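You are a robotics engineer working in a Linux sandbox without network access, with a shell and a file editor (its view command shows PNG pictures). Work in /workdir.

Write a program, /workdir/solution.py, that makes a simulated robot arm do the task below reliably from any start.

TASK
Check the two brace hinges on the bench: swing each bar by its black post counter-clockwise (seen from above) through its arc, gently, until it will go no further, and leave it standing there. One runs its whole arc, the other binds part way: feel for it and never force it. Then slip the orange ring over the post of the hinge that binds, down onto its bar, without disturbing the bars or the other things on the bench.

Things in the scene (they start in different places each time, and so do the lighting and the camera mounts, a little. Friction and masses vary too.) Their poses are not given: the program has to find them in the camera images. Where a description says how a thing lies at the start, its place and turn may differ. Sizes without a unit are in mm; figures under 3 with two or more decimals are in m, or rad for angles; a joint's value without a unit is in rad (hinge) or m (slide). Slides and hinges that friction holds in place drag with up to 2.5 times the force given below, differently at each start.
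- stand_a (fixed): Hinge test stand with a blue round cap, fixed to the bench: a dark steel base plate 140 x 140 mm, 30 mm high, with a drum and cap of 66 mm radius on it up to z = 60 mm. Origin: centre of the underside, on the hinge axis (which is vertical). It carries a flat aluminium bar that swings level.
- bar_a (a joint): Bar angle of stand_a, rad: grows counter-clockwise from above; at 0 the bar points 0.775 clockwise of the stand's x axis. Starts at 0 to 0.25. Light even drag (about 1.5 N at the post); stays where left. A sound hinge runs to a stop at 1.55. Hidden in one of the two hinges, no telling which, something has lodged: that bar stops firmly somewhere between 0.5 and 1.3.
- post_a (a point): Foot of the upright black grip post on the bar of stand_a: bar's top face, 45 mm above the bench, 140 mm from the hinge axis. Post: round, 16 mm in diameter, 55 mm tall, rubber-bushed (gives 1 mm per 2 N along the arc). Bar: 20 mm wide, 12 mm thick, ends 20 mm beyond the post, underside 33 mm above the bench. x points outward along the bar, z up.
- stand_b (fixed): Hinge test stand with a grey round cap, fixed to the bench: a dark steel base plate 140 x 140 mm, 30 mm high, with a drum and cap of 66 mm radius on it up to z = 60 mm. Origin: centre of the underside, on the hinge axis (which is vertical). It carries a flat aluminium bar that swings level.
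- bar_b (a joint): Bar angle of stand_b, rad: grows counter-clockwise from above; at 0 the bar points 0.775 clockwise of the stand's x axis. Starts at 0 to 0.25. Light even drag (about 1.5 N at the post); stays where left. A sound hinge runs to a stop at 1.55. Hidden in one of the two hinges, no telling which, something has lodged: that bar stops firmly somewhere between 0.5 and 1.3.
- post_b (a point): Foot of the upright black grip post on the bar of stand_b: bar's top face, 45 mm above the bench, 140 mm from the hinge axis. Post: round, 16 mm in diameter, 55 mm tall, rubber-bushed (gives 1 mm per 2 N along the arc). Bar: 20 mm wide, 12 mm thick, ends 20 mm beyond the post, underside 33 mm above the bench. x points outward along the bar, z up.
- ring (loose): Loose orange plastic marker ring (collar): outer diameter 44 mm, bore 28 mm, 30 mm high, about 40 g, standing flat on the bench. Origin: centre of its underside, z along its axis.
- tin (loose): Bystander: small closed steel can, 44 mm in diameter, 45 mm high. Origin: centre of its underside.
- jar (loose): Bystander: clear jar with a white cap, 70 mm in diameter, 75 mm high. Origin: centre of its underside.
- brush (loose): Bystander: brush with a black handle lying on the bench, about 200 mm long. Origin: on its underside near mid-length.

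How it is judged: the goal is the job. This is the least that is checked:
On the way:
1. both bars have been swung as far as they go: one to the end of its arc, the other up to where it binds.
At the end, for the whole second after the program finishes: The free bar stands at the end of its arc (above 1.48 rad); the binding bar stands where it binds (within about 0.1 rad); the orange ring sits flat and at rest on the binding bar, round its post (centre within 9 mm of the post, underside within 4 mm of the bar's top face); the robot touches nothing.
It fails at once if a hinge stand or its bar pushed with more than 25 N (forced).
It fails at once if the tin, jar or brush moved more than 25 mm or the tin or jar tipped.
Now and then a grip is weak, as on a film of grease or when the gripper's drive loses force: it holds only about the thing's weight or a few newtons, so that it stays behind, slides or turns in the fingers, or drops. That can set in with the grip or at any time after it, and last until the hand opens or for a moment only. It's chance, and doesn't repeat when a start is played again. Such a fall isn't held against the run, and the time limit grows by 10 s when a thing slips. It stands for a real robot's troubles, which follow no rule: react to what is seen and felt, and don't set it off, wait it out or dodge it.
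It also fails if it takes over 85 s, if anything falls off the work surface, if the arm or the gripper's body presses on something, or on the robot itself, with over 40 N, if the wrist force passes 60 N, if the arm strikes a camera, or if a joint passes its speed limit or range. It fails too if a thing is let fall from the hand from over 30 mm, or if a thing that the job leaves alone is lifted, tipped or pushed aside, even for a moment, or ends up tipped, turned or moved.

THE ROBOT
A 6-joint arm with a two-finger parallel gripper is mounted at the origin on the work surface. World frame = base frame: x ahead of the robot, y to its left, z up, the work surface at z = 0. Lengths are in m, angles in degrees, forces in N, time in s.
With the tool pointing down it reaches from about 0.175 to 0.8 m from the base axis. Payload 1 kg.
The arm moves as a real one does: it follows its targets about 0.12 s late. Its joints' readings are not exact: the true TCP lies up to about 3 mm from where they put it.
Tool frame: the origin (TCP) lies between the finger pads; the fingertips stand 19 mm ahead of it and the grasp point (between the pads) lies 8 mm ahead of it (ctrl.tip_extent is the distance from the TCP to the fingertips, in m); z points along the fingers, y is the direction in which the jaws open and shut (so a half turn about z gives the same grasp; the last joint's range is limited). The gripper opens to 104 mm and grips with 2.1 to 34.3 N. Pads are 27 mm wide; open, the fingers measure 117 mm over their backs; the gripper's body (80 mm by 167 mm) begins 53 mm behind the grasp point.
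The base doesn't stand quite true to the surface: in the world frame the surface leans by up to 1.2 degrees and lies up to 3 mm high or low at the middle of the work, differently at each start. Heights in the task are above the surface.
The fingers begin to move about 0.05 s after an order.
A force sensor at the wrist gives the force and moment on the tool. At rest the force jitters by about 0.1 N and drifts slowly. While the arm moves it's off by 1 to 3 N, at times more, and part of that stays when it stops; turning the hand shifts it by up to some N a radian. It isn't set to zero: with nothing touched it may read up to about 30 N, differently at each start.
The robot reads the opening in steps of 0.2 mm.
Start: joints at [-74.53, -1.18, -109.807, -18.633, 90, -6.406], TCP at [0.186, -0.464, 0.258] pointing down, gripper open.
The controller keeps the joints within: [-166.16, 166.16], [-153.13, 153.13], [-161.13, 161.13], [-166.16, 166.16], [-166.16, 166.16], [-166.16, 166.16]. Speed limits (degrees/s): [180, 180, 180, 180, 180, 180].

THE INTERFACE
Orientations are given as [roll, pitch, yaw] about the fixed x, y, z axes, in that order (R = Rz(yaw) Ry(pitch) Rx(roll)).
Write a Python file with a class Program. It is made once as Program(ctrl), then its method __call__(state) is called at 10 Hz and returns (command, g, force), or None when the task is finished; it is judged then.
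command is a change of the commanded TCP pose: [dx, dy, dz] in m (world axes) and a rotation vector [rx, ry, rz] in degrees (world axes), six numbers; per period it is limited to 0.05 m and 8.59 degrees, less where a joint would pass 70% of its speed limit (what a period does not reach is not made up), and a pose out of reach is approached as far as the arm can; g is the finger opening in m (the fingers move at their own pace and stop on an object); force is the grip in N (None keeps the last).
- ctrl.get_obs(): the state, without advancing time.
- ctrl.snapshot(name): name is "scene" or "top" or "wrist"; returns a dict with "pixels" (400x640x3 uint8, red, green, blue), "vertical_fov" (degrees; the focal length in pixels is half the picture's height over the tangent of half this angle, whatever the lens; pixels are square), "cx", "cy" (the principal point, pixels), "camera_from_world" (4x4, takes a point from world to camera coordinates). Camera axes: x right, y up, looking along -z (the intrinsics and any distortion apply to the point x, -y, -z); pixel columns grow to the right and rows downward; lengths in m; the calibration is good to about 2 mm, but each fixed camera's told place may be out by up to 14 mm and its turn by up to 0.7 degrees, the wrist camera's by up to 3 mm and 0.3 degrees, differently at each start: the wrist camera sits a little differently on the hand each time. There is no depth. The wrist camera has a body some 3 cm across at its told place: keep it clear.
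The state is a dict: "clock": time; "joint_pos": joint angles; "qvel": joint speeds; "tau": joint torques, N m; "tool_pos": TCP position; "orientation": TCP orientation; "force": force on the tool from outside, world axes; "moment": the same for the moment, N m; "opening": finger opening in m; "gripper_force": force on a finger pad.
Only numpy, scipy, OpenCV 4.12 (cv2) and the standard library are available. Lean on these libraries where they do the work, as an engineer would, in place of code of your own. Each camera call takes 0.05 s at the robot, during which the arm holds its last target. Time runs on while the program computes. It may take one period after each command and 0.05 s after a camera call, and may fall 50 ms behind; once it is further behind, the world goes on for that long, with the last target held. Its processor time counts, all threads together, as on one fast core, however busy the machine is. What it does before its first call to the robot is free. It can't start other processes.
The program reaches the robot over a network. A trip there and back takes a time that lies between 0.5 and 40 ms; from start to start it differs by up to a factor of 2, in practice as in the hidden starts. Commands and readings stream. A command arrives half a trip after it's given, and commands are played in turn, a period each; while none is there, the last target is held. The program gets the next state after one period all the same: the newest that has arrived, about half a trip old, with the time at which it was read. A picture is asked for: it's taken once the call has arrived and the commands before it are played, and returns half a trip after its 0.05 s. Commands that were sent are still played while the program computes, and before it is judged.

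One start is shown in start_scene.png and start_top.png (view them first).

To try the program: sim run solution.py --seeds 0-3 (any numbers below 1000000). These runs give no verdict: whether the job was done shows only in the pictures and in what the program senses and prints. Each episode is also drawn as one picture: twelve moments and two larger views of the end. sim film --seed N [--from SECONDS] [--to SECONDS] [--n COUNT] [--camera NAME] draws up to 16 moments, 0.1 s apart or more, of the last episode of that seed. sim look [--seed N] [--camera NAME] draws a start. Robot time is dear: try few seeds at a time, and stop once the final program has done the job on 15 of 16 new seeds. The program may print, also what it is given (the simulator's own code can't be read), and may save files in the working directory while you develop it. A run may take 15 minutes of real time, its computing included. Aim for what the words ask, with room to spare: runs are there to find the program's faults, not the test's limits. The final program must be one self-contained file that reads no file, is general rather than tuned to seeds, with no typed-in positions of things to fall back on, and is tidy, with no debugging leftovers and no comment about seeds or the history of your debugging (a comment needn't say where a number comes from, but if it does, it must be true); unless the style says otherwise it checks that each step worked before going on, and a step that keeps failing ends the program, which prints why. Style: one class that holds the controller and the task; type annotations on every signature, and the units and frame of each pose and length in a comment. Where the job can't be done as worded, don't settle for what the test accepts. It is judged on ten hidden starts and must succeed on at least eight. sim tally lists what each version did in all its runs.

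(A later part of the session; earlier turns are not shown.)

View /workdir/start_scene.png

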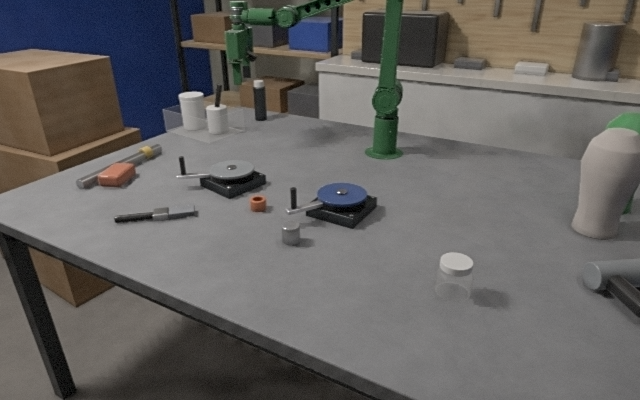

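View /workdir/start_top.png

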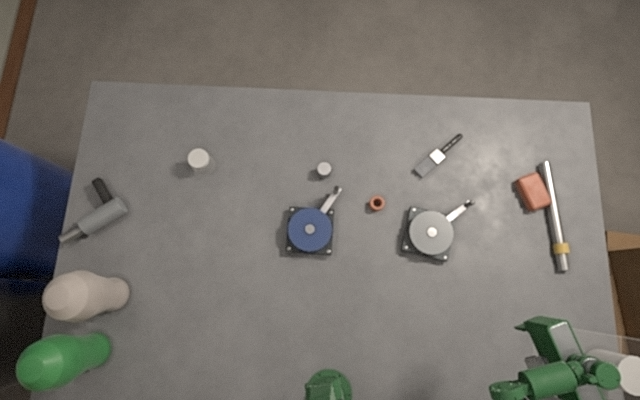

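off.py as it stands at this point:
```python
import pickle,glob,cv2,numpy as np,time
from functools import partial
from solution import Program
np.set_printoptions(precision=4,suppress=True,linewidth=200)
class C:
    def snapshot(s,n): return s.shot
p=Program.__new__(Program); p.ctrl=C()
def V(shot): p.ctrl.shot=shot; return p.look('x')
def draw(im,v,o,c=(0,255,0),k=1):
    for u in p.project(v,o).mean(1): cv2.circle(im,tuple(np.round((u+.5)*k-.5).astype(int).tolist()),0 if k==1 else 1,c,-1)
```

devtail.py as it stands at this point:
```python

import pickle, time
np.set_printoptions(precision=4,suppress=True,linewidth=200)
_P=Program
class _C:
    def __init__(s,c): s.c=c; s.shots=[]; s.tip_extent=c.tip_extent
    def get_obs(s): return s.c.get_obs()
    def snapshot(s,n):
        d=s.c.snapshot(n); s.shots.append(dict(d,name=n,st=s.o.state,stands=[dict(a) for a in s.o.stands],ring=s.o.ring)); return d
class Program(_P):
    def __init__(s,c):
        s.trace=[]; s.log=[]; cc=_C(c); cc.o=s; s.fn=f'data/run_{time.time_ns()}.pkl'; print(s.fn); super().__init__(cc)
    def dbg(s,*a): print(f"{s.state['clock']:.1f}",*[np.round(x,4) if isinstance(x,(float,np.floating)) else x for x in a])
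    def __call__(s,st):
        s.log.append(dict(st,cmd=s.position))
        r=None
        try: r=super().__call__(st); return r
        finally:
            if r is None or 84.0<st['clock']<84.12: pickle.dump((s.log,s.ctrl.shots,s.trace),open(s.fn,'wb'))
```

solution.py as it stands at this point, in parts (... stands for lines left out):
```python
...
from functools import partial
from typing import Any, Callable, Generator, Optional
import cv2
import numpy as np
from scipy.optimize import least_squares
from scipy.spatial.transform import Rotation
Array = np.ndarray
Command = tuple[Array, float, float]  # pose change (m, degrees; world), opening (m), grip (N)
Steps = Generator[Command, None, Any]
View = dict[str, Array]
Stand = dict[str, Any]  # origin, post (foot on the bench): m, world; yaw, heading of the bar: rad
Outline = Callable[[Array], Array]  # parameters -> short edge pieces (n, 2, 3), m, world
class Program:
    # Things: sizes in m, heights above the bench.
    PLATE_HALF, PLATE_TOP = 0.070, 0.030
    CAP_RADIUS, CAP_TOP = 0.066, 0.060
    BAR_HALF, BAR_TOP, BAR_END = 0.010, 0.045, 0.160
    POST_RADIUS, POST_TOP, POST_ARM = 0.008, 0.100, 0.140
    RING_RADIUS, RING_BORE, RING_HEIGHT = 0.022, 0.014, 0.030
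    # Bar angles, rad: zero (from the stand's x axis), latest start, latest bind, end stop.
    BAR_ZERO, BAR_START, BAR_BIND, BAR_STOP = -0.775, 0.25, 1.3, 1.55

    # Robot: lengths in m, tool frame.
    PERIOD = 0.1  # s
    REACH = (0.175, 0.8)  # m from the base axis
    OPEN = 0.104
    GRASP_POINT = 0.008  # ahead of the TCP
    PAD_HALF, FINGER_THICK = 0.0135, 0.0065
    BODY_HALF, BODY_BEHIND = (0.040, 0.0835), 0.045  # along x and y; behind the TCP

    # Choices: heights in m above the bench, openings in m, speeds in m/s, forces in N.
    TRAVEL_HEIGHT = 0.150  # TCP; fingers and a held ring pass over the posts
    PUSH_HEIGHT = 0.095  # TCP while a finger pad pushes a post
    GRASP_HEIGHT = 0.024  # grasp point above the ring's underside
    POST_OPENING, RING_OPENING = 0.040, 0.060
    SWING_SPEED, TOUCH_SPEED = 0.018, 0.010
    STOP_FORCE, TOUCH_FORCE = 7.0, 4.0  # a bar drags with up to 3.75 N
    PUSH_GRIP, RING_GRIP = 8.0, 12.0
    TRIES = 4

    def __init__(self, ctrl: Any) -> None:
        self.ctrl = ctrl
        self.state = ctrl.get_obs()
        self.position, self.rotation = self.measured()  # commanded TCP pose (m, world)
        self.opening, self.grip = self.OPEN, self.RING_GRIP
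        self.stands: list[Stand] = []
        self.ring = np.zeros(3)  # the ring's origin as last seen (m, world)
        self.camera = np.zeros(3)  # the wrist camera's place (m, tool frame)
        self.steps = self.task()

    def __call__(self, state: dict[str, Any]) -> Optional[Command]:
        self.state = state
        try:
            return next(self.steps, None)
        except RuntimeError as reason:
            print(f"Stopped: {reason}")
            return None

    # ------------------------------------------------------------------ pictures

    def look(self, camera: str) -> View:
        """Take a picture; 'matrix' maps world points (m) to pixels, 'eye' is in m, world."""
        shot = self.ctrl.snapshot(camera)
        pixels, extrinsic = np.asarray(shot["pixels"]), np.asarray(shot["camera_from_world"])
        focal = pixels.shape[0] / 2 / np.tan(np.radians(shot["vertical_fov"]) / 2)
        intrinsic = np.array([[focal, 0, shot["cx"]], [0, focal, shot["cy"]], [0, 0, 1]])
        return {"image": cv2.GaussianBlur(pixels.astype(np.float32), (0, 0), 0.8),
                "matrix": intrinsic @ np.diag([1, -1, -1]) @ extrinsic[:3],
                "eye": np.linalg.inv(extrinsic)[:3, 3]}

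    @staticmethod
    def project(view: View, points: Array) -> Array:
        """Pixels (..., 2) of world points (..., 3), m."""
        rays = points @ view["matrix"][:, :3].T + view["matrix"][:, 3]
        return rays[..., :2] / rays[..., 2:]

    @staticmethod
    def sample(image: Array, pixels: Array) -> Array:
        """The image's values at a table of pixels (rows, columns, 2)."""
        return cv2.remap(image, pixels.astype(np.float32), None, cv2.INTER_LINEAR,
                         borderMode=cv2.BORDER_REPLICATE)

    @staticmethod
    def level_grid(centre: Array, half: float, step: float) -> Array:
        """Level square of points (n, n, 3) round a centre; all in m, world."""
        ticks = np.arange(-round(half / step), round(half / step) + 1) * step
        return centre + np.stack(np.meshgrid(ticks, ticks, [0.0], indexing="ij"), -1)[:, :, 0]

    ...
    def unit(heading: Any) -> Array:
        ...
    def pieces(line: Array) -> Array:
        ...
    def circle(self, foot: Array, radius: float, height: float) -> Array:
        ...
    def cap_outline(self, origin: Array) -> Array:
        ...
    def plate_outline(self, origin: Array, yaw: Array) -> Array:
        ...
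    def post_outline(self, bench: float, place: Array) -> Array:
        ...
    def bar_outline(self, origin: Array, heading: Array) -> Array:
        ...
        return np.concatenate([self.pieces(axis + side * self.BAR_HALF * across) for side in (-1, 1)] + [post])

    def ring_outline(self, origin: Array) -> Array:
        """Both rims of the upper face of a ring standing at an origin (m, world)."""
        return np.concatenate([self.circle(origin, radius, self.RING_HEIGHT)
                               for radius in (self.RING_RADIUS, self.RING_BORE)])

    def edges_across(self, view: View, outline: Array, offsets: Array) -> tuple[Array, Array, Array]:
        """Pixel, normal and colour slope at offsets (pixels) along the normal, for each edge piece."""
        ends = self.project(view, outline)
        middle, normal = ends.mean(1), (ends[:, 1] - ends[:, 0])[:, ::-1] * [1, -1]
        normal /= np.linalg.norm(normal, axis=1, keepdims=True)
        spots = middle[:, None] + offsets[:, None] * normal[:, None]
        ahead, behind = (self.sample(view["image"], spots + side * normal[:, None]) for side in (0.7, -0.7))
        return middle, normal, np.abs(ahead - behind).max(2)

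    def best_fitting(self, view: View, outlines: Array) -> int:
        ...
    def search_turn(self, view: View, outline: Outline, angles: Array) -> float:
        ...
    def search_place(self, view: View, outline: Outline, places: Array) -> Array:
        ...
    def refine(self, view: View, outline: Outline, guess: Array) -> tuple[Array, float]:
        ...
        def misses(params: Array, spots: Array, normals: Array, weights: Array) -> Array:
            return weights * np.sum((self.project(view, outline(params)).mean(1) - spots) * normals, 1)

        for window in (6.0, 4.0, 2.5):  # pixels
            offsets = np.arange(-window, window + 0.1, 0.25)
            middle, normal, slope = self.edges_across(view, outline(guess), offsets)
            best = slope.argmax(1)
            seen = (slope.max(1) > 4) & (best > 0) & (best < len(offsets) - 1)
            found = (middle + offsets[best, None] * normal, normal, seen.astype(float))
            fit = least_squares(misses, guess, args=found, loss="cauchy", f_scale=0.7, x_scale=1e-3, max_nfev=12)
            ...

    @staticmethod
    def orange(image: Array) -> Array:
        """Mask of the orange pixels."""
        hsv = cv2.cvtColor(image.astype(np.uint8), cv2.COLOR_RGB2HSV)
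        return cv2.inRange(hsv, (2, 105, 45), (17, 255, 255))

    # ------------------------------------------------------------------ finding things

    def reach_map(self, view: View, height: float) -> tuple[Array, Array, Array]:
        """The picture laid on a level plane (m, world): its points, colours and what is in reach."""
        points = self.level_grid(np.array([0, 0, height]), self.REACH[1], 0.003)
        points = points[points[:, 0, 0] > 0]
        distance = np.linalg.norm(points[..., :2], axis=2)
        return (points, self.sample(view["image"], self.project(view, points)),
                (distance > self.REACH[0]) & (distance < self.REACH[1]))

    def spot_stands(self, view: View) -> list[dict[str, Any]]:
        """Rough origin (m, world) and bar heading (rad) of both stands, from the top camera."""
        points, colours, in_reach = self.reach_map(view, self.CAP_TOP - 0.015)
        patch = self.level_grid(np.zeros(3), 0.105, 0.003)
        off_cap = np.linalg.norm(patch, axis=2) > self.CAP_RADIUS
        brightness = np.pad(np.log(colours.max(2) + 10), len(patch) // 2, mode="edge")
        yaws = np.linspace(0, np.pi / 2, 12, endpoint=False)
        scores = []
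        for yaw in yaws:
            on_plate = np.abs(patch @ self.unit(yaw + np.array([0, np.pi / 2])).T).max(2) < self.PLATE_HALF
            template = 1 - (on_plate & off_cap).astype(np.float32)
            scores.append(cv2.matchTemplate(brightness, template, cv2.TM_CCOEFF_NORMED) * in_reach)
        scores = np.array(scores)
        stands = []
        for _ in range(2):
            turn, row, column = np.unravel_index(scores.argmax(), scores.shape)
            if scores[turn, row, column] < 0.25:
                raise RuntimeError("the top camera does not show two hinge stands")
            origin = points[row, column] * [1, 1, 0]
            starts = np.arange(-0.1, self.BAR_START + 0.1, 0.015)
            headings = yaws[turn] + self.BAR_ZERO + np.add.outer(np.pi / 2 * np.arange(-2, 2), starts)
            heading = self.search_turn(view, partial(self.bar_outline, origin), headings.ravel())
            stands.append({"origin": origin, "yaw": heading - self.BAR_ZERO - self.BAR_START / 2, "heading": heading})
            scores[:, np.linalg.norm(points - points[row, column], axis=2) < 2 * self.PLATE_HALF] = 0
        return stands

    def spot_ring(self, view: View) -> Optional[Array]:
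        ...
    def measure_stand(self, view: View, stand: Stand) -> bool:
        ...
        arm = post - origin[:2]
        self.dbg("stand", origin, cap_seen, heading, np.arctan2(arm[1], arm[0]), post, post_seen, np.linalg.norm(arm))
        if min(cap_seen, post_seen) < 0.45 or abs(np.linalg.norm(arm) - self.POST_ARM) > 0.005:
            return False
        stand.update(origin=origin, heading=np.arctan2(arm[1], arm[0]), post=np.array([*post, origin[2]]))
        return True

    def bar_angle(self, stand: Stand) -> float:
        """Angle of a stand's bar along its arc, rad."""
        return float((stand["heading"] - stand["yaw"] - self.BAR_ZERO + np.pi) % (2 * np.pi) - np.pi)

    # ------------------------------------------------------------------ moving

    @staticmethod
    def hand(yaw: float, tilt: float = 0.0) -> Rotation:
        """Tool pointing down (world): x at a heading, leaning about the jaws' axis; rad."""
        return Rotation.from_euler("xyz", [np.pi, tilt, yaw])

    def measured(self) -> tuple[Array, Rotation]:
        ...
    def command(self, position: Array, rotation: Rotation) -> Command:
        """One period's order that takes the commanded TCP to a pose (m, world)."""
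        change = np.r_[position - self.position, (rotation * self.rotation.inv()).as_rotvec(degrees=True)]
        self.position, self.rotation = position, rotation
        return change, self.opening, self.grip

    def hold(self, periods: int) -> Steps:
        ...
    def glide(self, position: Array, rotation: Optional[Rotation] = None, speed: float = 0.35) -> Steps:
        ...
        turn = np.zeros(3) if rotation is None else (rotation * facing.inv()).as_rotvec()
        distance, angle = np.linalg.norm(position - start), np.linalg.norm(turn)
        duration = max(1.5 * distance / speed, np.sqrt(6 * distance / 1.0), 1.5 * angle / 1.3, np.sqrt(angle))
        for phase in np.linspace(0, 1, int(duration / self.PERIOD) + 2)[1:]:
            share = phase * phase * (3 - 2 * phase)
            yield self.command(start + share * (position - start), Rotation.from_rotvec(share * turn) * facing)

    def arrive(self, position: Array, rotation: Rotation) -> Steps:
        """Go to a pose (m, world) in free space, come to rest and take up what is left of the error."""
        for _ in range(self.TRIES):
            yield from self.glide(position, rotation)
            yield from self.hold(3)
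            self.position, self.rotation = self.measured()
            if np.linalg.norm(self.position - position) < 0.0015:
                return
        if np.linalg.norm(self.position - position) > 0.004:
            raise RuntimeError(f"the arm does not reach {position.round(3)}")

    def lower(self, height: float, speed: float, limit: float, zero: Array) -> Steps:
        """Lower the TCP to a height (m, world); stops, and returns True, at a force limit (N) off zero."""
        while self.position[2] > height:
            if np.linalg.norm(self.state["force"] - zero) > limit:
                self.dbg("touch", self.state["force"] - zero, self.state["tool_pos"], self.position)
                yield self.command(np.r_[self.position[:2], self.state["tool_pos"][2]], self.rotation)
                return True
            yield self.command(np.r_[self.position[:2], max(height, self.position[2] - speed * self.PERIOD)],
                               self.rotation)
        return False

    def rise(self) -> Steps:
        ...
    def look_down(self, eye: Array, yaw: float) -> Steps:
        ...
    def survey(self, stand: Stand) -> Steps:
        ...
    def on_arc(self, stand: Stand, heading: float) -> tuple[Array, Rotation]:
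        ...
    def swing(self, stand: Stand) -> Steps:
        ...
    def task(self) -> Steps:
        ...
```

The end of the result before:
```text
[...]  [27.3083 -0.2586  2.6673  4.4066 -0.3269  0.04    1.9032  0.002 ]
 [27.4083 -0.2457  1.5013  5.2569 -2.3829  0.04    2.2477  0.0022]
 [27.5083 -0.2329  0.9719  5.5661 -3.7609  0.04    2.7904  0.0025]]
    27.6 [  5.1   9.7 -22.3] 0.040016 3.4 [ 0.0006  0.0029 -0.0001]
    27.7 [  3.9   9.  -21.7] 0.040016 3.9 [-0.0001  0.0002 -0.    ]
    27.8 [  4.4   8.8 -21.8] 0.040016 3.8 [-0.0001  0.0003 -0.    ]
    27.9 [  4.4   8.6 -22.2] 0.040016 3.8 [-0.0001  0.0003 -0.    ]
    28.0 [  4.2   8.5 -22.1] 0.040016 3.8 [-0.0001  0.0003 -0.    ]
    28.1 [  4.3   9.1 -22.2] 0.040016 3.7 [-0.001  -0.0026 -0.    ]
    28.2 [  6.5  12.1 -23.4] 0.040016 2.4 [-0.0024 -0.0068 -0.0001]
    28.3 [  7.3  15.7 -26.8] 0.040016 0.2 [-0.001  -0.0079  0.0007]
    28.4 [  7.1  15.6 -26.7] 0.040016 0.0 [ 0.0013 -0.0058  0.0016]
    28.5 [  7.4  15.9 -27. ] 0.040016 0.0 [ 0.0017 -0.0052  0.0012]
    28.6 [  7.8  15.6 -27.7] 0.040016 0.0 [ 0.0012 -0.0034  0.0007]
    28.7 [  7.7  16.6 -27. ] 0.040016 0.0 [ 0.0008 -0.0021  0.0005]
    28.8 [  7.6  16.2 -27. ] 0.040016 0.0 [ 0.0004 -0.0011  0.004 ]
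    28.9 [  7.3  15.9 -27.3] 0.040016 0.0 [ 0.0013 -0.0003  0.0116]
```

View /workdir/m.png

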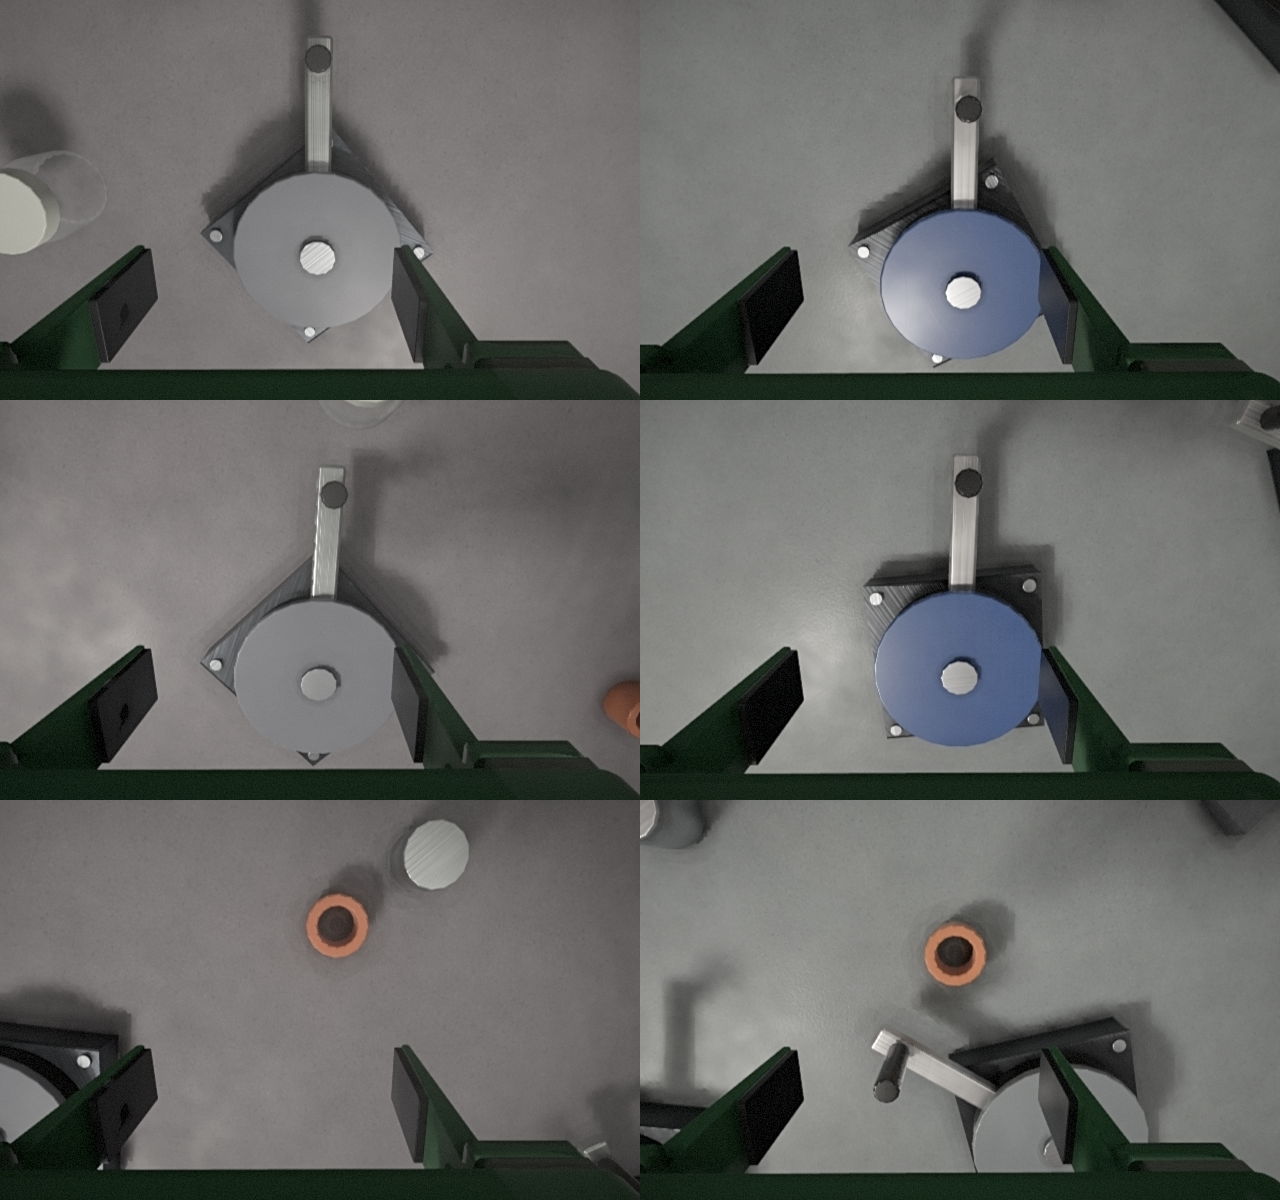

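```bash
cd /workdir; python3 - <<'E'
s=open('solution.py').read()
def sub(a,b,new):
    global s
    i=s.index(a); j=s.index(b,i) if b else len(s); s=s[:i]+new+s[j:]
sub("    # Robot: lengths","    def __call__",'''    # Robot: lengths in m, tool frame.
    PERIOD = 0.1  # s
    REACH = (0.175, 0.8)  # m from the base axis
    OPEN = 0.104
    GRASP_POINT = np.array([0, 0, 0.008])
    FINGER_ROW = 235  # the fingers fill the wrist picture below this pixel row
    # Boxes (centre, half size): both fingers as opened for the ring, the body, the camera.
    HAND_BOXES = np.array([[[0, 0.0333, -0.013], [0.0135, 0.0033, 0.032]],
                           [[0, -0.0333, -0.013], [0.0135, 0.0033, 0.032]],
                           [[0, 0, -0.095], [0.040, 0.0835, 0.050]],
                           [[0.076, 0.017, -0.128], [0.020, 0.020, 0.020]]])

    # Choices: heights in m above the bench, openings in m, speeds in m/s, forces in N.
    TRAVEL_HEIGHT = 0.152  # TCP; the fingers and a held ring pass over the posts
    PUSH_HEIGHT = 0.096  # TCP while a finger pad pushes a post
    GRASP_HEIGHT = 0.024  # grasp point above the ring's underside
    POST_OPENING, RING_OPENING = 0.040, 0.060
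    SWING_SPEED, TOUCH_SPEED = 0.018, 0.012
    STOP_FORCE, TOUCH_FORCE = 6.0, 5.0  # a free bar drags with up to 3.75 N
    GRIP = 12.0
    TRIES = 4

    def __init__(self, ctrl: Any) -> None:
        self.ctrl = ctrl
        self.state = ctrl.get_obs()
        self.position, self.rotation = self.home = self.measured()  # commanded TCP pose (m, world)
        self.opening = self.OPEN
        self.top = self.look("top")  # the bench before the arm comes in
        self.camera = self.rotation.inv().apply(self.look("wrist")["eye"] - self.position)  # m, tool frame
        self.top_shift = np.zeros(3)  # from top-camera places to wrist-camera places (m, world)
        self.stands: list[Stand] = []
        self.ring = np.zeros(3)  # the ring's origin as last seen (m, world)
        self.ring_axis: Optional[float] = None  # heading of its axis if it lies on its side
        self.held = np.zeros(3)  # the held ring's origin (m, tool frame)
        self.held_tilt = 0.0  # tilt of the hand at which the held ring is upright
        self.steps = self.task()

''')
s=s.replace("return change, self.opening, self.grip","return change, self.opening, self.GRIP")
s=s.replace('''    def edges_across''','''    def leaning_ring_outline(self, axis: Array, pose: Array) -> Array:
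        """The same for a pose of origin (m, world) and lean (rad) about a level axis (world)."""
        return pose[:3] + self.ring_outline(np.zeros(3)) @ Rotation.from_rotvec(pose[3] * axis).as_matrix().T

    def edges_across''')
s=s.replace('''x_scale=1e-3, max_nfev=12)''','''x_scale="jac", max_nfev=12)''')
s=s.replace('''    # ------------------------------------------------------------------ finding things
''','''    @staticmethod
    def edges(image: Array) -> Array:
        """Mask of the sharp edges; shadows are too soft to count."""
        return cv2.Canny(image.astype(np.uint8), 22, 45, L2gradient=True)

    # ------------------------------------------------------------------ finding things
''')
s=s.replace('''    def bar_angle(''','''    def measure_yaw(self, view: View, stand: Stand) -> None:
        """Update a stand's yaw (rad) from its plate, while its bar is still near the start of the arc."""
        def outline(pose: Array) -> Array:
            return self.plate_outline(np.r_[pose[:2], stand["origin"][2]], pose[2:])

        yaws = stand["heading"] - self.BAR_ZERO - np.arange(-0.05, self.BAR_START + 0.05, 0.005)
        yaw = self.search_turn(view, partial(self.plate_outline, stand["origin"]), yaws)
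        stand["yaw"] = self.refine(view, outline, np.r_[stand["origin"][:2], yaw])[0][2]
        self.dbg("yaw", yaw, stand["yaw"])

    def search_ring(self, view: View, guess: Array, rises: Array, half: float, step: float) -> Array:
        """Best origin of an upright ring round the line of sight to a guess; all in m, world."""
        sight = view["eye"] - guess - [0, 0, self.RING_HEIGHT]
        places = [self.level_grid(guess + rise * sight / sight[2], half, step) for rise in rises]
        return self.search_place(view, self.ring_outline, np.array(places))

    def measure_ring(self, view: View) -> bool:
        """Update the loose ring's pose (m, rad, world) from a wrist picture taken above it."""
        rough = self.spot_ring(view)
        if rough is None:
            return False
        origin = self.search_ring(view, rough, np.arange(-0.01, self.POST_TOP + 0.005, 0.01), 0.009, 0.001)
        origin, seen = self.refine(view, self.ring_outline, origin)
        self.dbg("ring", rough, origin, seen)
        if seen > 0.6:
            self.ring, self.ring_axis = origin, None
            return True
        # On its side the ring shows as a rectangle, shorter along its axis.
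        points = self.level_grid(np.r_[rough[:2], self.bench() + self.RING_RADIUS], 0.04, 0.0005)
        patch = points[self.orange(self.sample(view["image"], self.project(view, points))) > 0]
        centre, sides, turn = cv2.minAreaRect(patch[:, :2].astype(np.float32))
        self.ring = np.array([*centre, self.bench()])
        self.ring_axis = np.radians(turn + 90 * np.argmin(sides))
        self.dbg("lying", self.ring, sides, self.ring_axis)
        return bool(np.allclose(sorted(sides), [self.RING_HEIGHT + 0.002, 2 * self.RING_RADIUS], atol=0.005))

    def measure_held(self, tilt: float) -> bool:
        """Check that the ring is in the hand, which is at a tilt (rad), and update how it sits there."""
        if abs(self.state["opening"] - 2 * self.RING_RADIUS) > 0.004:
            return False
        view = self.look("wrist")
        position, rotation = self.measured()
        origin = self.search_ring(view, position + rotation.apply(self.held),
                                  np.arange(-0.016, 0.01, 0.004), 0.009, 0.0006)
        outline = partial(self.leaning_ring_outline, -rotation.apply([0, 1, 0]))
        pose, seen = self.refine(view, outline, np.r_[origin, 0.0])
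        self.dbg("held", rotation.inv().apply(pose[:3] - position), pose[3], seen, self.state["opening"])
        if seen < 0.45:
            return False
        self.held, self.held_tilt = rotation.inv().apply(pose[:3] - position), tilt - pose[3]
        return True

    def bench(self) -> float:
        """Height of the bench between the stands (m, world)."""
        return float(np.mean([stand["origin"][2] for stand in self.stands]))

    def bar_angle(''')
s=s.replace('''    # ------------------------------------------------------------------ moving
''','''    # ------------------------------------------------------------------ room for the hand

    def solids(self) -> list[Array]:
        """Points (n, 3; m, world) on the plate, cap, bar and post of each stand."""
        parts = []
        for stand in self.stands:
            origin, heading = stand["origin"], stand["heading"]
            plate = self.plate_outline(origin, np.array([stand["yaw"]]))[:, 0]
            bar = self.bar_outline(origin, np.array([heading]))[:96:3, 0]
            tip = (origin + [0, 0, self.BAR_TOP] + self.BAR_END * self.unit(heading)
                   + np.linspace(-1, 1, 5)[:, None] * self.BAR_HALF * self.unit(heading + np.pi / 2))
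            post = [self.circle(origin + self.POST_ARM * self.unit(heading), self.POST_RADIUS, height)[::6, 0]
                    for height in np.linspace(self.BAR_TOP, self.POST_TOP, 6)]
            parts += [np.r_[plate, plate[::4] - [0, 0, self.PLATE_TOP]], self.cap_outline(origin)[:, 0],
                      np.r_[bar, tip], np.concatenate(post)]
        return parts

    def bystanders(self, view: View) -> Array:
        """Points (n, 3; m, world), as high as the tin, on the unexplained edges round the ring."""
        known = np.zeros(view["image"].shape[:2], np.uint8)
        for solid in self.solids():
            cv2.fillConvexPoly(known, cv2.convexHull(self.project(view, solid).astype(np.int32)), 255)
        known[self.FINGER_ROW:] = 255
        edges = self.edges(view["image"]) & ~cv2.dilate(known | self.orange(view["image"]), np.ones((15, 15)))
        points = self.level_grid(self.ring + [0, 0, self.RING_HEIGHT], 0.11, 0.003)
        hit = self.sample(cv2.dilate(edges, np.ones((3, 3))), self.project(view, points)) > 0
        hit &= np.linalg.norm((points - self.ring)[..., :2], axis=2) > self.RING_RADIUS + 0.004
        return points[hit] + [0, 0, 0.015]

    def clearance(self, points: Array, grasp: Array, rotations: Rotation) -> Array:
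        """Least gap (m) from points to the hand coming down to a grasp point (m, world), per rotation."""
        near = points[np.linalg.norm(points - grasp, axis=1) < 0.17] - grasp
        near = np.concatenate([near[near[:, 2] > lift - 0.02] - [0, 0, lift] for lift in (0, 0.03, 0.06)])
        local = near @ rotations.as_matrix() + self.GRASP_POINT
        gaps = [np.linalg.norm(np.maximum(np.abs(local - centre) - half, 0), axis=2).min(1, initial=1.0)
                for centre, half in self.HAND_BOXES]
        return np.min(gaps, 0)

    def roomiest(self, grasp: Array, turns: Array, tilts: Array, others: Array) -> Optional[tuple[float, float]]:
        """Yaw and tilt (rad) of the hand with most room at a grasp point (m, world); None if none fits.

        Turns (rad) count from the heading away from the base; others are bystander points (m, world).
        """
        turn, tilt = (grid.ravel() for grid in np.meshgrid(turns, tilts))
        yaw = np.arctan2(grasp[1], grasp[0]) + turn
        rotations = Rotation.from_euler("xyz", np.c_[np.full_like(yaw, np.pi), tilt, yaw])
        fixed = self.clearance(np.concatenate(self.solids()), grasp, rotations)
        loose = self.clearance(others, grasp, rotations)
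        wrist = np.linalg.norm((grasp + rotations.apply([0, 0, -0.25]))[:, :2], axis=1)
        fits = (fixed > 0.005) & (wrist > self.REACH[0] + 0.03) & (wrist < self.REACH[1] - 0.03)
        score = np.minimum(fixed, 0.015) + np.minimum(loose, 0.015) - 0.008 * np.abs(tilt) - 0.001 * np.abs(turn)
        best = np.argmax(np.where(fits, score, -np.inf))
        self.dbg("room", yaw[best], tilt[best], fixed[best], loose[best], len(others))
        return (yaw[best], tilt[best]) if fits[best] else None

    def bar_distance(self, stand: Stand, angles: Array) -> float:
        """Level distance (m) from the ring's centre to the middle line of a bar at any of the angles (rad)."""
        along = self.unit(stand["yaw"] + self.BAR_ZERO + angles)[:, :2]
        ring = (self.ring - stand["origin"])[:2]
        return float(np.linalg.norm(ring - np.clip(along @ ring, 0, self.BAR_END)[:, None] * along, axis=1).min())

    def free_spot(self) -> Array:
        """A bare place on the bench (m, world) near the ring and away from both bars' arcs."""
        points, colours, _ = self.reach_map(self.top, self.RING_HEIGHT)
        points = points * [1, 1, 0] + self.top_shift
        room = self.MAP_STEP * cv2.distanceTransform(~self.edges(colours), cv2.DIST_L2, 5)
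        for stand in self.stands:
            for angle in np.linspace(0, self.BAR_STOP, 12):
                post = stand["origin"] + self.POST_ARM * self.unit(stand["yaw"] + self.BAR_ZERO + angle)
                room = np.minimum(room, np.linalg.norm(points - post, axis=2))
        distance = np.linalg.norm(points, axis=2)
        room[(distance < self.REACH[0] + 0.1) | (distance > self.REACH[1] - 0.1)] = 0
        score = np.minimum(room, 0.095) - 0.05 * np.linalg.norm(points - self.ring, axis=2)
        best = np.unravel_index(score.argmax(), score.shape)
        self.dbg("spot", points[best], room[best])
        if room[best] < 0.06:
            raise RuntimeError("there is no free place on the bench for the ring")
        return np.r_[points[best][:2], self.bench()]

    # ------------------------------------------------------------------ moving
''')
s=s.replace("self.REACH[1], 0.003)","self.REACH[1], self.MAP_STEP)").replace("0.105, 0.003)","0.105, self.MAP_STEP)").replace("    TRIES = 4\n","    MAP_STEP = 0.003  # m per cell of a picture laid on the bench\n    TRIES = 4\n")
sub("    def arrive","    def lower",'''    def arrive(self, position: Array, rotation: Rotation) -> Steps:
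        """Go to a pose (m, world) in free space and wait until the arm is there."""
        for _ in range(self.TRIES):
            yield from self.glide(position, rotation)
            yield from self.hold(2)
            for _ in range(8):
                yield from self.hold(1)
                miss = np.linalg.norm(self.state["tool_pos"] - position)
                if miss < 0.001:
                    return
            self.dbg("miss", self.state["tool_pos"] - position)
            if miss < 0.002:
                return
            self.position, self.rotation = self.measured()
        raise RuntimeError(f"the arm does not reach {position.round(3)}")

''')
sub("    def rise",None,'''    def overhead(self, position: Array) -> Array:
        """The TCP place (m, world) above a position from which the hand can travel over everything."""
        return np.r_[position[:2], self.bench() + self.TRAVEL_HEIGHT]

    def rise(self) -> Steps:
        """Go straight up to travelling height."""
        if self.position[2] < self.overhead(self.position)[2] - 0.005:
            yield from self.glide(self.overhead(self.position), speed=0.25)

    def jaws(self, opening: float) -> Steps:
        """Move the fingers to an opening (m) and wait until they stand still."""
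        self.opening = opening
        yield from self.hold(2)
        for _ in range(15):
            before = self.state["opening"]
            yield from self.hold(1)
            if abs(self.state["opening"] - before) < 0.0003:
                return

    def look_down(self, eye: Array, yaw: float) -> Steps:
        """Bring the wrist camera to a point (m, world), the hand at a heading (rad); returns its view."""
        rotation = self.hand(yaw)
        yield from self.rise()
        self.opening = self.OPEN
        yield from self.glide(eye - rotation.apply(self.camera), rotation)
        yield from self.hold(3)
        return self.look("wrist")

    # ------------------------------------------------------------------ the hinges

    def survey(self, stand: Stand) -> Steps:
        """Measure a stand from above its post, the cap showing between the fingers; returns the view."""
        for attempt in range(self.TRIES):
            yaw = stand["heading"] + 0.1 * attempt
            eye = (stand["origin"] + self.POST_ARM * self.unit(stand["heading"])
                   + 0.012 * self.unit(yaw - np.pi / 2) + [0, 0, 0.32 + 0.015 * attempt])
            view = yield from self.look_down(eye, yaw)
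            if self.measure_stand(view, stand):
                return view
        raise RuntimeError("the wrist camera cannot make out a hinge and its post")

    def on_arc(self, stand: Stand, heading: float) -> tuple[Array, Rotation]:
        """TCP pose (m, world) on the post's arc at a heading (rad), the jaws along the arc."""
        return stand["origin"] + self.POST_ARM * self.unit(heading) + [0, 0, self.PUSH_HEIGHT], self.hand(heading)

    def resistance(self, zero: Array) -> float:
        """Force (N) against the pushing finger, from the pads or from the wrist (zero: N, world)."""
        wrist = (self.state["force"] - zero) @ self.rotation.apply([0, 1, 0])
        # The pad reading is the mean over both pads; the wrist reading is off by some N in motion.
        return max(2 * self.state["gripper_force"], wrist - 2.0)

    def swing(self, stand: Stand) -> Steps:
        """Push a post round with the inside of one open finger until the bar is felt to stop."""
        slack = (self.POST_OPENING / 2 - self.POST_RADIUS) / self.POST_ARM  # rad from mid-jaw to a pad
        stride = self.SWING_SPEED * self.PERIOD / self.POST_ARM  # rad
        heading = stand["heading"]
        last = heading + slack + self.BAR_STOP - self.bar_angle(stand) + 0.15
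        position, rotation = self.on_arc(stand, heading)
        yield from self.rise()
        self.opening = self.POST_OPENING
        yield from self.arrive(self.overhead(position), rotation)
        yield from self.glide(position, rotation, speed=0.12)
        for _ in range(self.TRIES):
            zero = yield from self.hold(4)
            while self.resistance(zero) < self.STOP_FORCE:
                if heading > last:
                    raise RuntimeError("a bar met no stop within its arc")
                heading += stride
                yield self.command(*self.on_arc(stand, heading))
            # A true stop still resists when the arm has come to rest.
            yield from self.hold(4)
            firm = self.resistance(zero) > self.STOP_FORCE
            self.dbg("stop", self.resistance(zero), heading)
            heading -= slack + 3 * stride
            yield from self.glide(*self.on_arc(stand, heading))
            if firm:
                stand["heading"] = heading
                yield from self.hold(1)
                yield from self.rise()
                return
        raise RuntimeError("the force on a post never settles into a firm stop")

    def check_hinge(self, stand: Stand) -> Steps:
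        """Swing a bar as far as it goes and see that it stands where the stop was felt."""
        for _ in range(self.TRIES):
            yield from self.swing(stand)
            felt = self.bar_angle(stand)
            yield from self.survey(stand)
            self.dbg("felt", felt, "seen", self.bar_angle(stand))
            if abs(self.bar_angle(stand) - felt) < 0.06:
                return
        raise RuntimeError("a bar does not stand where its stop was felt")

    # ------------------------------------------------------------------ the ring

    def locate_ring(self) -> Steps:
        """Measure the ring where it was last, or else find it with the top camera; returns the view."""
        for attempt in range(self.TRIES):
            yaw = np.arctan2(self.ring[1], self.ring[0])
            ahead = 0.035 if self.ring_axis is None else 0.0
            view = yield from self.look_down(self.ring + ahead * self.unit(yaw) + [0, 0, 0.29], yaw)
            if self.measure_ring(view) and np.linalg.norm((self.ring - view["eye"])[:2]) < ahead + 0.025:
                return view
            if self.spot_ring(view) is None:
                rough = self.spot_ring(self.look("top"))
                if rough is None:
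                    yield from self.arrive(*self.home)
                    rough = self.spot_ring(self.look("top"))
                if rough is None:
                    raise RuntimeError("the ring is nowhere to be seen within reach")
                self.ring, self.ring_axis = rough + self.top_shift, None
        raise RuntimeError("the ring neither stands flat nor lies on its side where it can be measured")

    def plan_grasp(self, view: View) -> Optional[tuple[float, float]]:
        """Yaw and tilt (rad) of the hand for the ring; None if a hinge is in the way."""
        for stand in self.stands:
            beside = self.bar_distance(stand, np.array([self.bar_angle(stand)])) - self.BAR_HALF - self.RING_RADIUS
            if beside < 0.001 and self.ring[2] < stand["origin"][2] + self.PLATE_TOP / 2:
                return None
        if self.ring_axis is None:
            turns, tilts = np.radians(np.arange(-90, 91, 7.5)), np.radians([0, -12, 12, -24, 24, -36, 36])
        else:  # taken at +45 degrees, a lying ring is upright at -45
            turns = (self.ring_axis - np.arctan2(self.ring[1], self.ring[0])) % np.pi - np.array([0, np.pi])
            turns, tilts = turns[np.abs(turns) < 2.5], np.array([np.pi / 4])
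        return self.roomiest(self.ring + [0, 0, self.GRASP_HEIGHT], turns, tilts, self.bystanders(view))

    def pick_ring(self, yaw: float, tilt: float) -> Steps:
        """Take the ring with the hand at a yaw and tilt (rad) and lift it; returns whether it is held."""
        rotation = self.hand(yaw, tilt)
        position = self.ring + [0, 0, self.GRASP_HEIGHT] - rotation.apply(self.GRASP_POINT)
        self.opening = self.RING_OPENING
        yield from self.arrive(np.r_[position[:2], max(self.overhead(position)[2], position[2] + 0.04)], rotation)
        yield from self.glide(position + [0, 0, 0.025], speed=0.15)
        zero = yield from self.hold(2)
        if (yield from self.lower(position[2], 0.03, self.TOUCH_FORCE, zero)):
            return False
        yield from self.jaws(0.0)
        yield from self.rise()
        below = self.GRASP_HEIGHT
        if self.ring_axis is not None:
            tilt, below = tilt - np.pi / 2, self.RING_HEIGHT / 2
            rotation = self.hand(yaw, tilt)
            yield from self.glide(self.position, rotation)
        self.held, self.held_tilt = self.GRASP_POINT + rotation.inv().apply([0, 0, -below]), tilt
        self.ring_axis = None
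        yield from self.hold(3)
        return self.gripping()

    def gripping(self) -> bool:
        """Whether the fingers are shut on something of the ring's width."""
        return self.opening == 0 and self.state["opening"] > self.RING_HEIGHT - 0.004

    def carry(self, place: Array, yaw: float) -> Steps:
        """Bring the held ring, upright, above a place (m, world), the hand at a yaw (rad)."""
        rotation = self.hand(yaw, self.held_tilt)
        target = np.r_[place[:2], place[2] + self.POST_TOP + 0.02]
        for command in self.arrive(target - rotation.apply(self.held), rotation):
            if not self.gripping():
                yield self.command(self.position, self.rotation)
                return False
            self.ring = np.r_[self.state["tool_pos"][:2], self.bench()]
            yield command
        return self.gripping()

    def set_down(self, level: float, doubt: float) -> Steps:
        """Lower the held ring until it rests on a level (m, world) known within a doubt (m); lets go."""
        height = level - self.rotation.apply(self.held)[2]
        yield from self.glide(np.r_[self.position[:2], height + doubt], speed=0.1)
        zero = yield from self.hold(3)
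        yield from self.lower(height - doubt - 0.003, self.TOUCH_SPEED, self.TOUCH_FORCE - 2.0, zero)
        yield from self.jaws(self.RING_OPENING)

    def park(self, doubt: float) -> Steps:
        """Put the held ring on a free spot, its height known within a doubt (m); returns whether it got there."""
        spot = self.free_spot()
        plan = self.roomiest(spot + [0, 0, self.GRASP_HEIGHT], np.radians(np.arange(-90, 91, 15.0)),
                             np.array([self.held_tilt]), np.empty((0, 3)))
        if plan is None:
            raise RuntimeError("the hand has no room to put the ring down")
        if not (yield from self.carry(spot, plan[0])) :
            return False
        self.measure_held(self.held_tilt)
        yield from self.set_down(spot[2], doubt)
        self.ring = spot
        return True

    def let_go(self) -> Steps:
        """After a failed step, put down what is still held and clear the bench."""
        yield from self.rise()
        if self.gripping():
            yield from self.park(0.02)
        yield from self.jaws(self.RING_OPENING)
        yield from self.rise()

    def clear_arc(self, stand: Stand) -> Steps:
        """Move the ring aside if the bar could come to stand over it or close beside it."""
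        for _ in range(self.TRIES):
            if self.bar_distance(stand, np.linspace(self.BAR_BINDS[0], self.BAR_STOP, 30)) > 0.045:
                return
            plan = self.plan_grasp((yield from self.locate_ring()))
            if plan is None:
                return  # the bar is at the ring now, and the swing takes it away
            if (yield from self.pick_ring(*plan)) and (yield from self.park(0.009)):
                return
            yield from self.let_go()
            yield from self.locate_ring()
        raise RuntimeError("the ring cannot be moved out of a bar's arc")

    def slip_over(self, stand: Stand) -> Steps:
        """Line the held ring up with a post and lower it onto the bar; returns whether it went down."""
        post = stand["post"]
        if not self.measure_held(self.held_tilt):
            return False
        for _ in range(self.TRIES):
            if not ((yield from self.carry(post, stand["heading"])) and self.measure_held(self.held_tilt)):
                return False
            position, rotation = self.measured()
            offset = rotation.apply(self.held)
            self.dbg("aim", position + offset - post)
            if np.linalg.norm((position + offset - post)[:2]) > 0.002:
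                continue
            entry = post[2] + self.POST_TOP - offset[2]  # TCP height at which the ring meets the post
            yield from self.glide(np.r_[self.position[:2], entry + 0.005])
            zero = yield from self.hold(3)
            if (yield from self.lower(entry - 0.009, self.TOUCH_SPEED, self.TOUCH_FORCE, zero)):
                return False
            yield from self.set_down(post[2] + self.BAR_TOP, 0.005)
            return True
        return False

    def mark(self, stand: Stand) -> Steps:
        """Slip the ring over a stand's post and see that it sits flat on the bar."""
        angle = self.bar_angle(stand)
        for _ in range(self.TRIES):
            view = yield from self.locate_ring()
            if not self.seated(stand):
                plan = self.plan_grasp(view)
                if plan is None:
                    raise RuntimeError("the hand has no room to take the ring")
                if not ((yield from self.pick_ring(*plan)) and (yield from self.slip_over(stand))):
                    yield from self.let_go()
                    continue
            view = yield from self.survey(stand)
            if abs(self.bar_angle(stand) - angle) > 0.06:
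                raise RuntimeError("the binding bar was disturbed")
            if self.measure_ring(view) and self.seated(stand):
                return
        raise RuntimeError("the ring does not get onto the binding bar")

    def seated(self, stand: Stand) -> bool:
        """Whether the ring, as last seen, sits on a stand's bar round its post."""
        miss = self.ring - stand["post"] - [0, 0, self.BAR_TOP]
        self.dbg("seat", miss)
        return self.ring_axis is None and np.linalg.norm(miss[:2]) < 0.008 and abs(miss[2]) < 0.008

    # ------------------------------------------------------------------ the task

    def find_things(self) -> Steps:
        """Spot the stands and the ring from above, then tie those places to the nearer stand's true one."""
        self.stands = self.spot_stands(self.top)
        if np.diff([np.linalg.norm(stand["origin"] - self.position) for stand in self.stands]) < 0:
            self.stands.reverse()
        ring = self.spot_ring(self.top)
        if ring is None:
            raise RuntimeError("the top camera does not show the ring")
        near, far = self.stands
        rough = near["origin"]
        self.measure_yaw((yield from self.survey(near)), near)
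        self.position, self.rotation = self.measured()  # at the start the arm hung a little off its target
        self.top_shift = near["origin"] - rough
        far["origin"], self.ring = far["origin"] + self.top_shift, ring + self.top_shift

    def task(self) -> Steps:
        """The whole job, one command per period."""
        yield from self.find_things()
        for stand in self.stands:
            if stand is not self.stands[0]:
                self.measure_yaw((yield from self.survey(stand)), stand)
            self.dbg("start angle", self.bar_angle(stand), self.ring)
            yield from self.clear_arc(stand)
            yield from self.check_hinge(stand)
        binding, free = sorted(self.stands, key=self.bar_angle)
        angles = f"{self.bar_angle(binding):.2f} and {self.bar_angle(free):.2f} rad"
        if not self.bar_angle(binding) < (self.BAR_BINDS[1] + self.BAR_STOP) / 2 < self.bar_angle(free):
            raise RuntimeError(f"the bars stop at {angles}: not one that binds and one that runs free")
        yield from self.mark(binding)
        print(f"Done: the bars stop at {angles}, and the ring is on the one that binds.")
''')
s=s.replace("BAR_ZERO, BAR_START, BAR_BIND, BAR_STOP = -0.775, 0.25, 1.3, 1.55","BAR_ZERO, BAR_START, BAR_BINDS, BAR_STOP = -0.775, 0.25, (0.5, 1.3), 1.55").replace("latest start, latest bind, end stop","latest start, where it may bind, end stop")
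# stop cleanly inside carry: never discard a command that has already been counted
s=s.replace('''            if not self.gripping():
                yield self.command(self.position, self.rotation)
                return False
            self.ring = np.r_[self.state["tool_pos"][:2], self.bench()]
            yield command
        return self.gripping()
''','''            yield command
            if not self.gripping():
                return False
            self.ring = np.r_[self.state["tool_pos"][:2], self.bench()]
        return True
''').replace("plan[0])) :","plan[0])):")
open('solution.py','w').write(s)
d=open('devtail.py').read().replace("s.trace=[];","s.state=None; s.stands=[]; s.ring=None; s.trace=[];")
open('devtail.py','w').write(d)
E
cat > t5.py <<'E'
from off import *
p.dbg=lambda *a:print(*a)
ims=[]
for f in sorted(glob.glob('data/run*'))[-2:]:
    log,sh,tr=pickle.load(open(f,'rb'))
    p.top=V(sh[0]); p.top_shift=np.zeros(3); p.stands=sh[-1]['stands']
    for i in(2,4):
        v=V(sh[i]); a=dict(sh[i]['stands'][i//2-1]); p.measure_stand(v,a); p.measure_yaw(v,a)
    v=V(sh[-1]); t=time.time(); print(p.measure_ring(v),time.time()-t); print(p.plan_grasp(v),time.time()-t); print(p.free_spot(),time.time()-t)
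    im=sh[-1]['pixels'][:,:,::-1].copy(); im[p.edges(v['image'])>0]=(255,0,0); b=p.bystanders(v)-[0,0,.015]; draw(im,v,b[:,None],(0,0,255)); 
    e=p.edges(p.reach_map(p.top,.03)[1]); c=np.zeros((400,640,3),np.uint8); c[:e.shape[0],:e.shape[1]]=e[...,None]
    ims.append(np.hstack([im,c]))
cv2.imwrite('m.png',np.vstack(ims))
E
python3 t5.py
```

View /workdir/m.png

```text
stand [ 0.3786 -0.2692 -0.004 ] 0.8333333333333334 -0.4149999999999997 -0.41523971923246417 [ 0.5089 -0.3266] 0.8333333333333334 0.1423437783756941
yaw 0.23476028076753597 0.22922127255905886
stand [ 0.4863  0.285  -0.0064] 0.7083333333333334 -0.7558996938995745 -0.7523567938873691 [0.59   0.1879] 1.0 0.14202707075164975
yaw -0.05235679388736901 -0.052187489666004165
ring [0.659 0.038 0.   ] [ 0.6577  0.0377 -0.0074] 0.9375
True 0.08349943161010742
room -0.5971922559333743 0.0 1.0 0.008280865828900598 118
(np.float64(-0.5971922559333743), np.float64(0.0)) 0.09286355972290039
spot [ 0.579 -0.054  0.   ] 0.09530697762966156
[ 0.579  -0.054  -0.0032] 0.18459081649780273
stand [ 0.4313 -0.1323 -0.0051] 0.6875 -0.42910030610042504 -0.4257633149111401 [ 0.5595 -0.1904] 1.0 0.14072867886011878
yaw 0.11923668508886004 0.1312237019961377
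stand [ 0.4117  0.2305 -0.0031] 0.8125 -0.7767993877991494 -0.7728541541346534 [0.5135 0.1313] 1.0 0.14218356923826939
yaw -0.23785415413465327 -0.2595477232593754
ring [ 0.5803 -0.073   0.    ] [ 0.5786 -0.072  -0.0045] 0.9479166666666666
True 0.07420969009399414
room -0.64738998210987 0.0 0.017750024137551706 0.002451541700160262 111
(np.float64(-0.64738998210987), np.float64(0.0)) 0.08790469169616699
spot [0.408 0.033 0.   ] 0.09536279737949371
[ 0.408   0.033  -0.0037] 0.17484426498413086
```

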